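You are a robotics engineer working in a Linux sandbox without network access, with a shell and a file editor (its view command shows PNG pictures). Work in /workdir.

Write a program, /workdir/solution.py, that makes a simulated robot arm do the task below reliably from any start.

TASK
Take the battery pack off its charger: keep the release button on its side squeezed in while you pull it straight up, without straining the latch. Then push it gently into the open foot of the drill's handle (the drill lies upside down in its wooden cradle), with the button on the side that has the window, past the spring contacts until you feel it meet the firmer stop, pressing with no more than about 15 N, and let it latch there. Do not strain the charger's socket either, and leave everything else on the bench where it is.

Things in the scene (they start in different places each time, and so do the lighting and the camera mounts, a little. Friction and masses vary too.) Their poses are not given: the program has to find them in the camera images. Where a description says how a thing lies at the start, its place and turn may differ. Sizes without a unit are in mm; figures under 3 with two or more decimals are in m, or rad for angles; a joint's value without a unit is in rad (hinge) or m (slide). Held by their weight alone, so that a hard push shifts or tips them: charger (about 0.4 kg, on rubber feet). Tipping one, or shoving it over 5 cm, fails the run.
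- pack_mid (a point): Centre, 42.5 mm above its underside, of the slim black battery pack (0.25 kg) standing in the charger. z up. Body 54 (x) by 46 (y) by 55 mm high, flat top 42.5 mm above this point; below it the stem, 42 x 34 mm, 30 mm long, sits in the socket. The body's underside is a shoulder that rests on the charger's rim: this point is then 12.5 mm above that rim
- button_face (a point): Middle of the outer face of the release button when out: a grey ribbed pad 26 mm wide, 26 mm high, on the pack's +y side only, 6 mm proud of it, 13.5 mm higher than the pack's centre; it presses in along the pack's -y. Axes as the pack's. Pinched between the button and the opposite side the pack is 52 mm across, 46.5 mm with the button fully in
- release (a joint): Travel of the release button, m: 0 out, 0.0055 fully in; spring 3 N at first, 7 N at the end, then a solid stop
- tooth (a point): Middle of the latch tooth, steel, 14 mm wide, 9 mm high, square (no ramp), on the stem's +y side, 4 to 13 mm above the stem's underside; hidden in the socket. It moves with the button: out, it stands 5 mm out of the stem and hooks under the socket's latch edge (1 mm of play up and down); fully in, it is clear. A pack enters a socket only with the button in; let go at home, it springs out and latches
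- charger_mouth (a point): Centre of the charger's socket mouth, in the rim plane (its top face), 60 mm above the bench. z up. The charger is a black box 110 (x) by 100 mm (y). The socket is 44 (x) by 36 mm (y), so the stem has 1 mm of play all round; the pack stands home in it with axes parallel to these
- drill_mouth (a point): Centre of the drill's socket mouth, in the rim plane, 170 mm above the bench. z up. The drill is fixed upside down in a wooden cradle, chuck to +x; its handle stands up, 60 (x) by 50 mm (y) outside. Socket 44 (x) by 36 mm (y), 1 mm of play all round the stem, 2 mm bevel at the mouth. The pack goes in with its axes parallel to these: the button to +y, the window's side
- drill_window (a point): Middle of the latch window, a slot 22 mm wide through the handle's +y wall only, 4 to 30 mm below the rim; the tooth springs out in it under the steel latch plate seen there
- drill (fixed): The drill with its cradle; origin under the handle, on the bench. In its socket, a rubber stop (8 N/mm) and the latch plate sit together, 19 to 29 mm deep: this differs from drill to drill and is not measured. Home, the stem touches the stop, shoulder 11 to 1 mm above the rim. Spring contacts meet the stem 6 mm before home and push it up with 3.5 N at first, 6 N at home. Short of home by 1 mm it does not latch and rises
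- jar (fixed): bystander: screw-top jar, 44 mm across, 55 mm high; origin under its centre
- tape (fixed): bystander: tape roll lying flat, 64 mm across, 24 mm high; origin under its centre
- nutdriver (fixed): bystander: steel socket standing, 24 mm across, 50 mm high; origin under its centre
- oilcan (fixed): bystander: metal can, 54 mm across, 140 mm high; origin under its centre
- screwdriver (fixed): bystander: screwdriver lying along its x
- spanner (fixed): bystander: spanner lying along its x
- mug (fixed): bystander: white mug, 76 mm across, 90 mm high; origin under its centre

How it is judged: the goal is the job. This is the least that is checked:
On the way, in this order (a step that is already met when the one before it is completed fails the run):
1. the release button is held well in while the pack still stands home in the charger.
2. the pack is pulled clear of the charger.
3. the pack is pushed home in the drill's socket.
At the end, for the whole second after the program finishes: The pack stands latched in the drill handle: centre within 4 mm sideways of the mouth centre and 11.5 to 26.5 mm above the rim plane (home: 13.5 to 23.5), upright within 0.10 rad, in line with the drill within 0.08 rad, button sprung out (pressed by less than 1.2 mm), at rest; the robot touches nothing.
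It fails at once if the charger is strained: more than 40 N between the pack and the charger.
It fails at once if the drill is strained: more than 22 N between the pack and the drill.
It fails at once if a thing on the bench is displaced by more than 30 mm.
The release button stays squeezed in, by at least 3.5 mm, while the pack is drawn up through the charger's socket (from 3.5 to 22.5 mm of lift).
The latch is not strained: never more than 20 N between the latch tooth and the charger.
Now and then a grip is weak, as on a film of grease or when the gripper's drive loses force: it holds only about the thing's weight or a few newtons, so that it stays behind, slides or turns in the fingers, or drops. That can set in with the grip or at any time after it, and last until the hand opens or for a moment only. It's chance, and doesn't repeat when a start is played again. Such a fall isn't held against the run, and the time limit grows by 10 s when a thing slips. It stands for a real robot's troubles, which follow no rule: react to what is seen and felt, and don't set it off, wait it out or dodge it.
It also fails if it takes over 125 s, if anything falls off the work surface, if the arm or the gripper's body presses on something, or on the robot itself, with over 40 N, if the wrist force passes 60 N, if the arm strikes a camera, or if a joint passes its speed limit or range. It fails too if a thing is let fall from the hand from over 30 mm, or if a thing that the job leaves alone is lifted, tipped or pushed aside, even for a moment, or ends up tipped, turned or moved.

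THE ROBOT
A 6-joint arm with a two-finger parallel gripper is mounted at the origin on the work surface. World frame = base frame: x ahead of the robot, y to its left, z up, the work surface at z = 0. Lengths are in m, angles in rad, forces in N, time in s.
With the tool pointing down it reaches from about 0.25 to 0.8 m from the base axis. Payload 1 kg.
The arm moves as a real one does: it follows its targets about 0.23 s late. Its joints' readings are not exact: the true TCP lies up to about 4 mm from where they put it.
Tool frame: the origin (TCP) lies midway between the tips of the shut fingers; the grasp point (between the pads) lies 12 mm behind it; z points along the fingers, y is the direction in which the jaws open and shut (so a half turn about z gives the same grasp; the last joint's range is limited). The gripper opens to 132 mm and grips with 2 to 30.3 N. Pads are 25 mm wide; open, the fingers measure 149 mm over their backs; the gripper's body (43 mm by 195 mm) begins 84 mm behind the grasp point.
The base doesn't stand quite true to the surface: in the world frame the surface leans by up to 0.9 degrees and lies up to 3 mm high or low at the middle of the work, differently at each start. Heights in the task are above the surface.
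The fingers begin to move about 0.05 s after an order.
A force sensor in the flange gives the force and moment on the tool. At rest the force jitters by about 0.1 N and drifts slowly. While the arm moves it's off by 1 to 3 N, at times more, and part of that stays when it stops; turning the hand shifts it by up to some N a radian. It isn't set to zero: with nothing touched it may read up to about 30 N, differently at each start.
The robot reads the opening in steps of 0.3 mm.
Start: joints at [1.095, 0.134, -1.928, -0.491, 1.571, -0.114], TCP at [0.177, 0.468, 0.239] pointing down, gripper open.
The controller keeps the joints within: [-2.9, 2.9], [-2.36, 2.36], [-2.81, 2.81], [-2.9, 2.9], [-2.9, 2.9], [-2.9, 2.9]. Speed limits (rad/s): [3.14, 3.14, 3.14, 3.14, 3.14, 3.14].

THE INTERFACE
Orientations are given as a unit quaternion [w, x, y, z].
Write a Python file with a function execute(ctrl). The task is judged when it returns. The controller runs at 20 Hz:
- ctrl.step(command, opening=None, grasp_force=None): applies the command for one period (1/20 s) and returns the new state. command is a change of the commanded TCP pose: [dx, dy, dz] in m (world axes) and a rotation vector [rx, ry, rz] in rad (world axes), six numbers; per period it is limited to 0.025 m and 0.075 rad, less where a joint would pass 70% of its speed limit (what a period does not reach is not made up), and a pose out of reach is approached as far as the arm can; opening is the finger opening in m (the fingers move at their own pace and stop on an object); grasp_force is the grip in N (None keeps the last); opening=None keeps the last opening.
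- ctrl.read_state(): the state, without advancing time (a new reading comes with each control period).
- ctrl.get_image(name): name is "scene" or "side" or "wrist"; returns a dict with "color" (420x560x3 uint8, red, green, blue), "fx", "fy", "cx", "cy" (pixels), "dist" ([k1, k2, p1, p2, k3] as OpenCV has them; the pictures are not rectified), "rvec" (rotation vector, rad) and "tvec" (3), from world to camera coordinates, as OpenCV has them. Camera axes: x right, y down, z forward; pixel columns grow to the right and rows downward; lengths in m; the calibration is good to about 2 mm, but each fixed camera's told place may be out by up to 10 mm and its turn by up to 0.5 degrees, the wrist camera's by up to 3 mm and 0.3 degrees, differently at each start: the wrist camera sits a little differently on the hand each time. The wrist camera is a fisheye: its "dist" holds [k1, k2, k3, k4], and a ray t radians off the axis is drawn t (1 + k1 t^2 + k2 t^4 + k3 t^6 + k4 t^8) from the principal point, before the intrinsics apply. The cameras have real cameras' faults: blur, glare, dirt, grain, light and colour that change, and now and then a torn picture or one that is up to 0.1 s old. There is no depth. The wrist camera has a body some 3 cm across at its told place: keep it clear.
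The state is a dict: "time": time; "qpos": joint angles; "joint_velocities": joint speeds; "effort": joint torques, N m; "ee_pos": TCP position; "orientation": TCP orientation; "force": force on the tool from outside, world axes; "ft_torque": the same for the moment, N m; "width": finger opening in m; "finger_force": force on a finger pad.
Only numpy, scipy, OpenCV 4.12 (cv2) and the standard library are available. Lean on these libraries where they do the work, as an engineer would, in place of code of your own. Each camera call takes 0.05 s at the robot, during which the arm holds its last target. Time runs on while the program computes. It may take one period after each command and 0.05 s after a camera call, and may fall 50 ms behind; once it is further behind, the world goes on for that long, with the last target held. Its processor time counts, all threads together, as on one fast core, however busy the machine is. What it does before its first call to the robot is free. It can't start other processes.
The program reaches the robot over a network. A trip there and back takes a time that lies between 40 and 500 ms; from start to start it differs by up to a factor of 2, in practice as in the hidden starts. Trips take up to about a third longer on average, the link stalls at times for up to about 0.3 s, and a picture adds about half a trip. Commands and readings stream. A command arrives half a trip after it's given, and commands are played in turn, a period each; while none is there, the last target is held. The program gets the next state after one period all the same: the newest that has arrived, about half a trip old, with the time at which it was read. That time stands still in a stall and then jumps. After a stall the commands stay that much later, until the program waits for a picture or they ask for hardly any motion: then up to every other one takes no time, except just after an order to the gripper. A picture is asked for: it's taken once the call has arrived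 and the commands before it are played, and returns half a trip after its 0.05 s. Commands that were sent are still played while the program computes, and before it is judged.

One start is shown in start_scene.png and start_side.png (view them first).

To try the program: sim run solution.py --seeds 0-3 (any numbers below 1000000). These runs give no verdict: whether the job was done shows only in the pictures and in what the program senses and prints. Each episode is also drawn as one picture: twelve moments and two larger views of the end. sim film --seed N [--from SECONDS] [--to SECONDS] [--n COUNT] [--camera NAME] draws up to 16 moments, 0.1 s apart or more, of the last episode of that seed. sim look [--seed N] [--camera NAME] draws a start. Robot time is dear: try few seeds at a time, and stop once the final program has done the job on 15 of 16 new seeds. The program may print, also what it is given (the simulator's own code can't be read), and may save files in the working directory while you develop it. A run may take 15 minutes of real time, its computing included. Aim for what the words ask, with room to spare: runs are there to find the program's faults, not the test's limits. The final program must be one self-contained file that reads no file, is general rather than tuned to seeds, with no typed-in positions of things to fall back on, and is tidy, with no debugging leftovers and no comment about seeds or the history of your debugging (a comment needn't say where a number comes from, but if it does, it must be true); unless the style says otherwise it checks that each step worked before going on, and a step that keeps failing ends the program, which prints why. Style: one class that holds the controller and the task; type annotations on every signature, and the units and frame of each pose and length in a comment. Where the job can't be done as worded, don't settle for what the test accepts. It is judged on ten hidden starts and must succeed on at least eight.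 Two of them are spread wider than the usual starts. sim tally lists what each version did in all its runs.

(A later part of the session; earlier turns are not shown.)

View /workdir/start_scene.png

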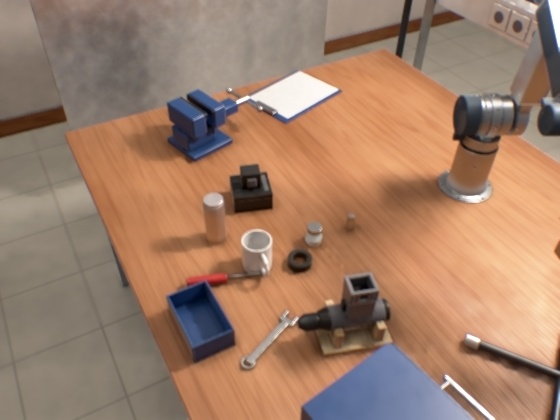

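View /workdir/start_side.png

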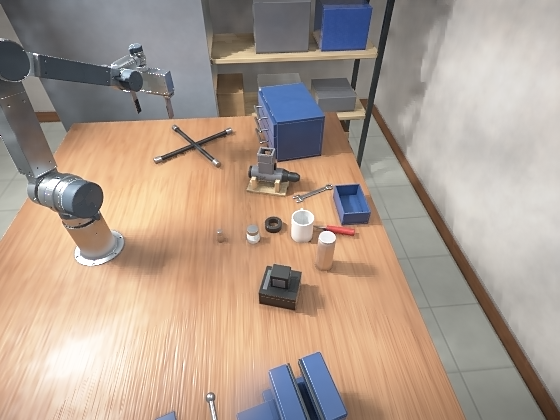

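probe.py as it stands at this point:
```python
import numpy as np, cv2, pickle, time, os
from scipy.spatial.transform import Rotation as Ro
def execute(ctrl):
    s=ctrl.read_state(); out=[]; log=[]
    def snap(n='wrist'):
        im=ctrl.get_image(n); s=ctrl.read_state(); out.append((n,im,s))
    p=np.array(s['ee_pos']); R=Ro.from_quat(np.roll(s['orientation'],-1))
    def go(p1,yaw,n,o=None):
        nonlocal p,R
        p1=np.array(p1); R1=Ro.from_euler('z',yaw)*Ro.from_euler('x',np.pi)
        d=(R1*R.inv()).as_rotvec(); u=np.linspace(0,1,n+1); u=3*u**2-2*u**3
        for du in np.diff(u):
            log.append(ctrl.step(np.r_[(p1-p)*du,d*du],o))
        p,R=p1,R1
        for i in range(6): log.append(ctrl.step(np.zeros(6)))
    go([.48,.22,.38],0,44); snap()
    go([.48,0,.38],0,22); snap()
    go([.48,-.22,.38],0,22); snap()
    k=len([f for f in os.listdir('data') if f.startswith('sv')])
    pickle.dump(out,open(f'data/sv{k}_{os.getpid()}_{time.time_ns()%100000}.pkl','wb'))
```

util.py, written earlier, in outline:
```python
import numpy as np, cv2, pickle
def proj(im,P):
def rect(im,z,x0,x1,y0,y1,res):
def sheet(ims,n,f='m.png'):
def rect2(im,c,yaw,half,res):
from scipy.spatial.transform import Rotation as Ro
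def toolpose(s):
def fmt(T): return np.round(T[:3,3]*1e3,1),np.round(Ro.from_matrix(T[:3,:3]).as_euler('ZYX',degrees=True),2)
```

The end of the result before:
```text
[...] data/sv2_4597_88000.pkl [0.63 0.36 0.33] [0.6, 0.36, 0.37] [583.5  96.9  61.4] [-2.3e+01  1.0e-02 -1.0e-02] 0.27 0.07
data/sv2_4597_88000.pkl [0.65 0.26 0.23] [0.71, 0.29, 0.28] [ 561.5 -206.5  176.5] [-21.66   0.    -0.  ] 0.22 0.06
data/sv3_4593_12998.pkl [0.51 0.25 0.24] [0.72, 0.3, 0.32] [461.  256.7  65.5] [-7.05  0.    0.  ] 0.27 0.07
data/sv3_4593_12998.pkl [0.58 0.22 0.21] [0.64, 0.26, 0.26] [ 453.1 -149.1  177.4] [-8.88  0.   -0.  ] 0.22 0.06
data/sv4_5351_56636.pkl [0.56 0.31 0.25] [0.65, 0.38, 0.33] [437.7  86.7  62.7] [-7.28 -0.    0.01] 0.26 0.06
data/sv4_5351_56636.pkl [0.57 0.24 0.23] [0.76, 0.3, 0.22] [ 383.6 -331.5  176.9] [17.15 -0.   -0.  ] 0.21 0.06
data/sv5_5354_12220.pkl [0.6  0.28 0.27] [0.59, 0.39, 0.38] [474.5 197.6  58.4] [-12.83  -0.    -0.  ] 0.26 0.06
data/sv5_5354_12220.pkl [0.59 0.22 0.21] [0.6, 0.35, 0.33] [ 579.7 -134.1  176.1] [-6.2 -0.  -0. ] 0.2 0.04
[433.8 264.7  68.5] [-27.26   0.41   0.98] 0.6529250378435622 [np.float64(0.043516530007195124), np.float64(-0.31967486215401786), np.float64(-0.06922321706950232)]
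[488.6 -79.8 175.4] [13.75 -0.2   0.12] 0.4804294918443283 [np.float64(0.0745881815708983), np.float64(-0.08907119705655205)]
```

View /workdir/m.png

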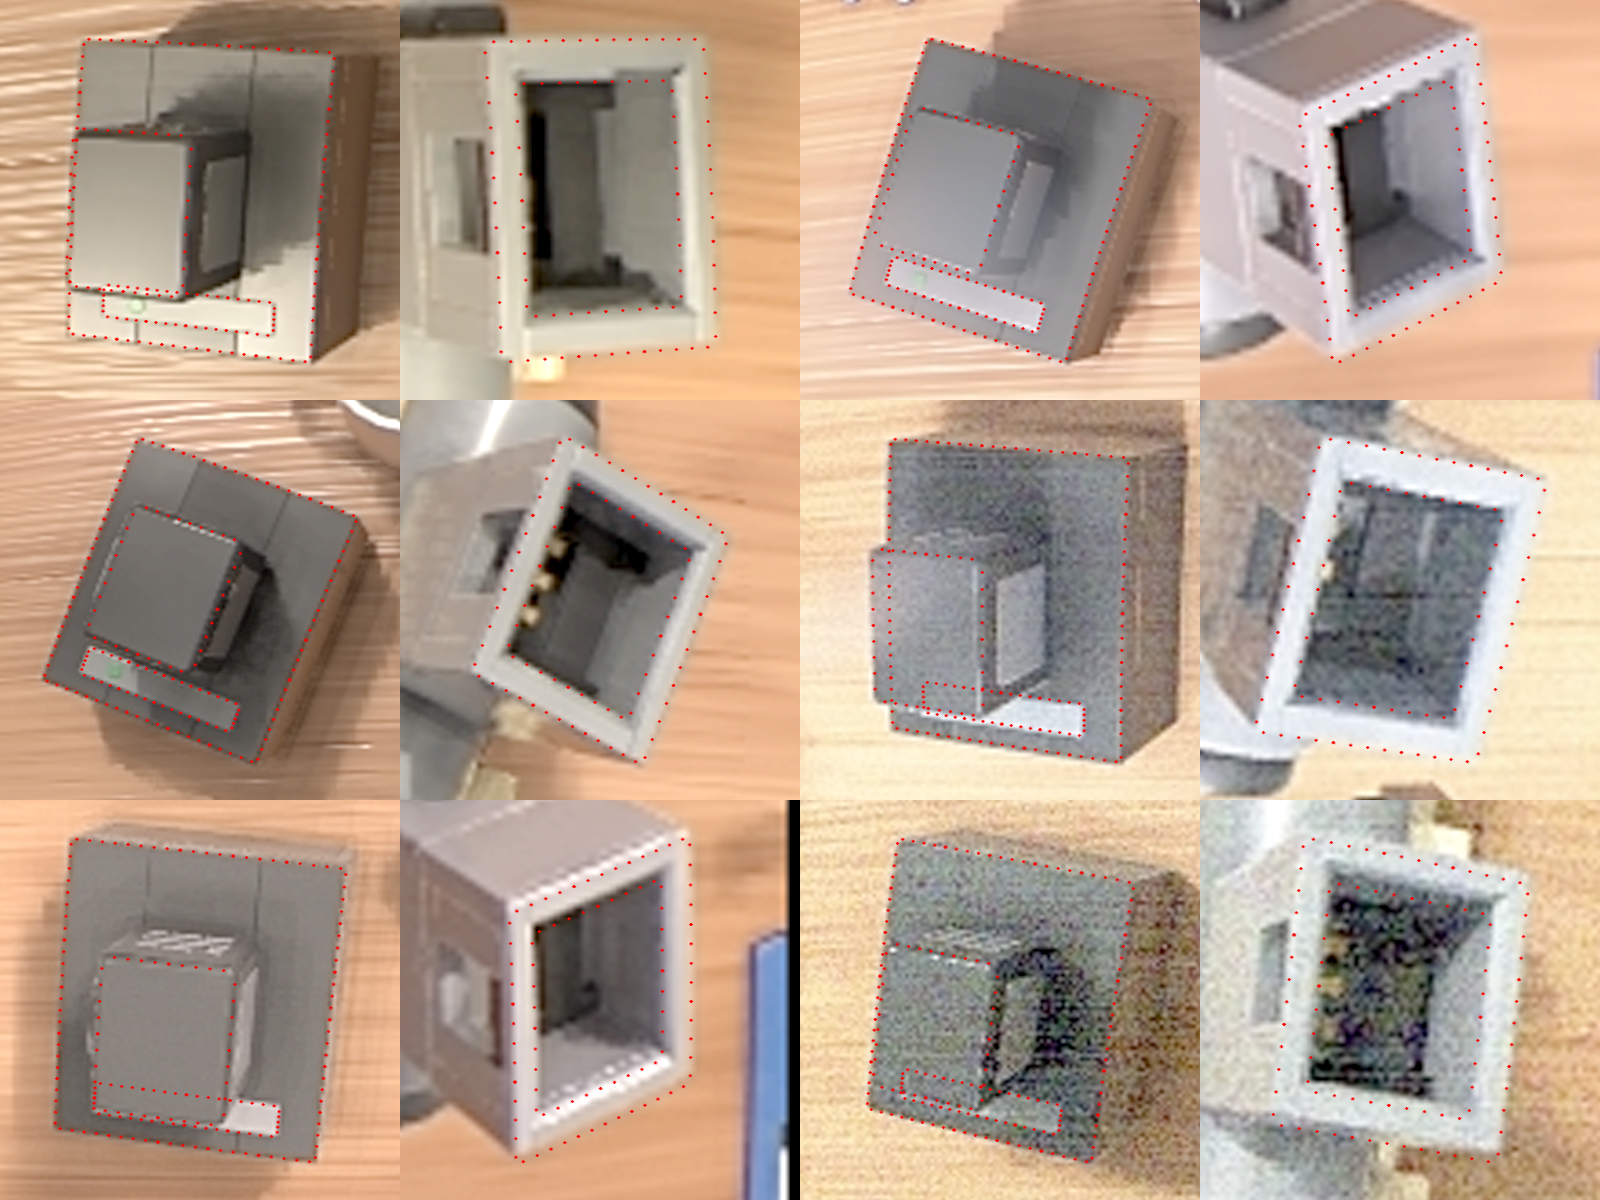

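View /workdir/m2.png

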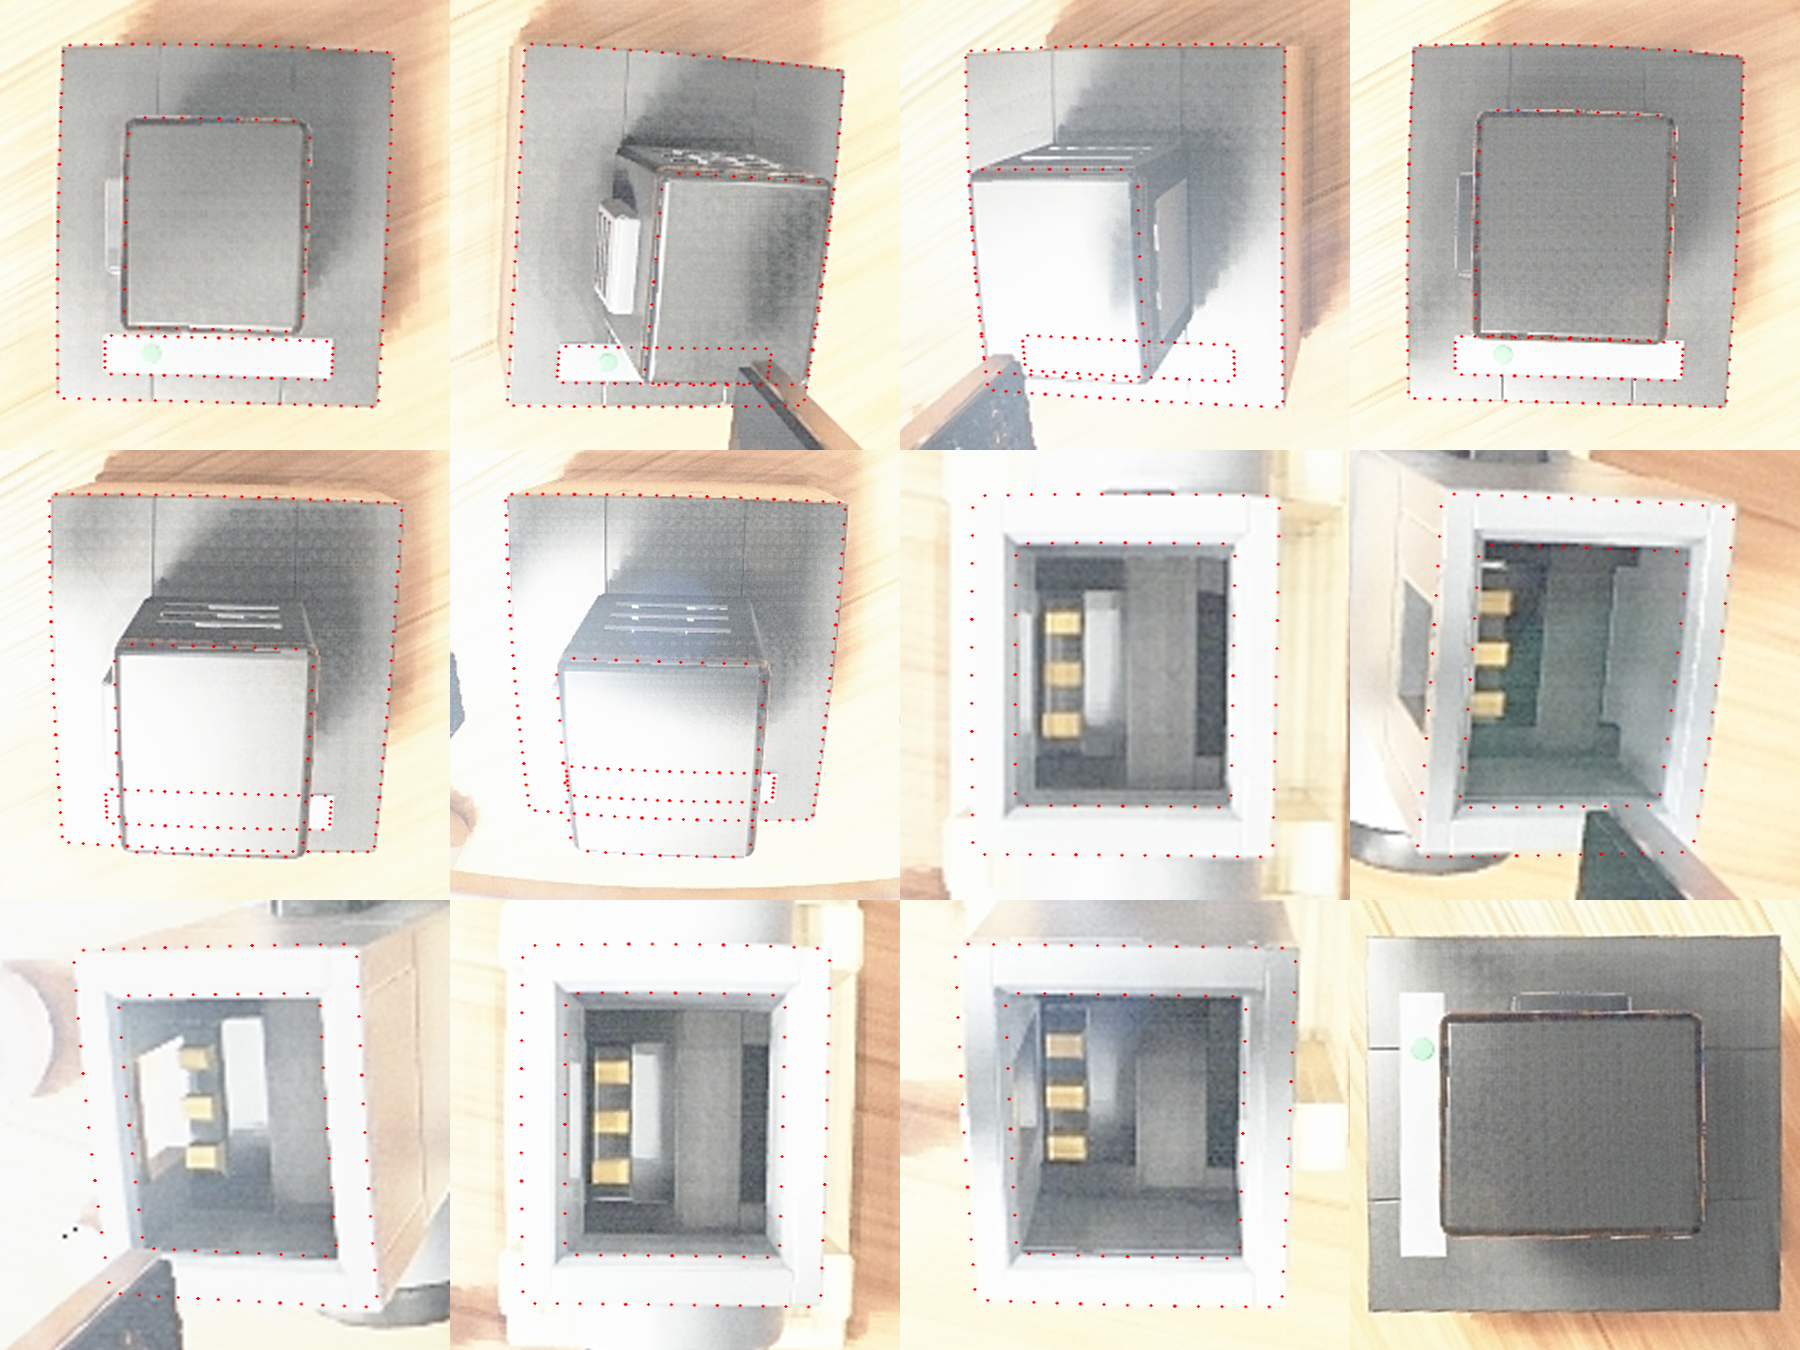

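```bash
cd /workdir; cat > probe.py <<'E'
import sys; sys.path.insert(0,'/workdir')
import numpy as np, cv2, pickle, time
from scipy.spatial.transform import Rotation as Ro
def execute(ctrl):
    s=ctrl.read_state(); out=[]; log=[]; tag=['']
    def snap(n='wrist'):
        im=ctrl.get_image(n); s=ctrl.read_state(); out.append((n,im,s))
    p=np.array([.177,.468,.239]); R=Ro.from_quat(np.roll(s['orientation'],-1))
    def step(d,r=(0,0,0),o=None,f=None):
        nonlocal p
        s=ctrl.step(np.r_[d,r],o,f); p=p+d; log.append((tag[0],p.copy(),o,s)); return s
    def wait(n,o=None,f=None):
        for i in range(n): s=step(np.zeros(3),o=o,f=f)
        return s
    def go(p1,yaw,n,o=None,w=14):
        nonlocal R
        p1=np.array(p1); R1=Ro.from_euler('z',yaw)*Ro.from_euler('x',np.pi); dp=p1-p
        d=(R1*R.inv()).as_rotvec(); u=np.linspace(0,1,n+1); u=3*u**2-2*u**3
        for du in np.diff(u): step(dp*du,d*du,o)
        R=R1
        if w: wait(w)
    def at(c,yaw,d): return np.array(c)+Ro.from_euler('z',yaw).apply(d)
    F=lambda n=6: np.mean([l[3]['force'] for l in log[-n:]],0)
    try:
        P=[.4338,.2647,.0685]; a=np.radians(-27.26); D=[.4886,-.0798,.1754]; b=np.radians(13.75)
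        go(at(P,a,[0,0,.17]),a,45,w=0); tag[0]='down'
        go(at(P,a,[0,.003,.014]),a,30,.066,w=24); snap()
        tag[0]='close'
        for w in np.arange(.066,.052,-.0002): step(np.zeros(3),o=w,f=28)
        wait(16)
        for w in np.arange(.052,.044,-.0002): step(at([0,0,0],a,[0,-.0001*(w>.0465),0]),o=w,f=28)
        wait(16,.03); snap()
        tag[0]='lat'; f0=F()
        for d in ([.001,0,0],[.001,0,0],[-.002,0,0],[0,0,-.001],[0,0,.001]): go(at(p,a,d),a,4,w=22)
        tag[0]='lift'
        go(p+[0,0,.04],a,60); snap()
        tag[0]='carry'; dy=0
        go(at(P,a,[0,0,.2]),a,25,w=0)
        go(at(D,b,[0,0.00025,.075]),b,40); snap()
        go(at(D,b,[0,0.00025,.050]),b,15,w=24); snap(); snap('side'); snap('scene')
        tag[0]='ins'; f0=F()
        for i in range(500):
            fz=F(2)[2]-f0[2]
            if fz>10 or np.linalg.norm(F(2)-f0)>12: break
            step(np.array([0,0,-.0001 if fz<5 else -.00005]))
        wait(40); snap()
        tag[0]='open'
        for w in np.arange(.046,.058,.0002): step(at([0,0,0],b,[0,.0001*(.0465<w<.052),0]),o=w)
        wait(20); snap()
        wait(15,.1); go(p+[0,0,.08],b,20); snap()
    finally:
        pickle.dump((out,log),open('data/probe2.pkl','wb'))
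E
sim run probe.py --seeds 0
cat >> util.py <<'E'
def plot(t,series,f='m2.png',W=1800,H=230,marks=()):
    ims=[]; cols=[(0,0,255),(0,150,0),(255,0,0),(0,0,0)]; t=np.asarray(t)
    for name,Y in series:
        Y=np.asarray(Y,float).reshape(len(t),-1); im=np.full((H,W,3),255,np.uint8); lo,hi=np.nanmin(Y),np.nanmax(Y)+1e-6
        X=(t-t[0])/(t[-1]-t[0])*(W-60)+50; yy=lambda v:H-12-(v-lo)/(hi-lo)*(H-24)
        for v in np.linspace(lo,hi,6): cv2.line(im,(50,int(yy(v))),(W,int(yy(v))),(225,)*3); cv2.putText(im,f'{v:.2f}',(0,int(yy(v))+4),0,.4,(0,0,0))
        for v in np.arange(np.ceil(t[0]),t[-1],max(1,round((t[-1]-t[0])/30))):
            x=int((v-t[0])/(t[-1]-t[0])*(W-60)+50); cv2.line(im,(x,0),(x,H),(225,)*3); cv2.putText(im,f'{v:.0f}',(x,H-2),0,.4,(0,0,0))
        for k in range(Y.shape[1]): cv2.polylines(im,[np.c_[X,yy(Y[:,k])].astype(np.int32)],False,cols[k],1,cv2.LINE_AA)
        cv2.putText(im,name,(60,14),0,.5,(0,0,0)); ims.append(im)
    cv2.imwrite(f,np.vstack(ims))
E
cat > t2.py <<'E'
from util import *
o,l=pickle.load(open('data/probe2.pkl','rb'))
sheet([x[1]['color'] for x in o],4)
def pl(tags,f):
    L=[x for x in l if x[0] in tags]; t=[x[3]['time'] for x in L]; Rm=toolpose(L[0][3])[:3,:3]*[1,-1,-1]
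    F=np.array([x[3]['force'] for x in L]);M=np.array([x[3]['ft_torque'] for x in L]);p=np.array([x[3]['ee_pos'] for x in L]);c=np.array([x[1] for x in L])
    plot(t,[('F',(F-F[:5].mean(0))@Rm),('M',(M-M[:5].mean(0))@Rm),('pos',(p-p[0])@Rm*1e3),('cmd-pos',np.clip((c-p)@Rm*1e3,-4,4)),('w',[min(x[3]['width']*1e3,68) for x in L]),('ff',[x[3]['finger_force'] for x in L])],f)
pl(('close','lat','lift'),'m2.png'); pl(('ins','open'),'m3.png')
E
python3 t2.py
```

View /workdir/m.png

View /workdir/m2.png

View /workdir/m3.png

```text
seed 0: ran (61.09 s)
  peaks (forces smoothed over 0.04 s; joint_speed as a share of its limit): {'wrist_N': 25.24, 'joint_speed': 0.33}
seed 0 drawn, picture: /workdir/pics/film_9_0.png
1 run
```

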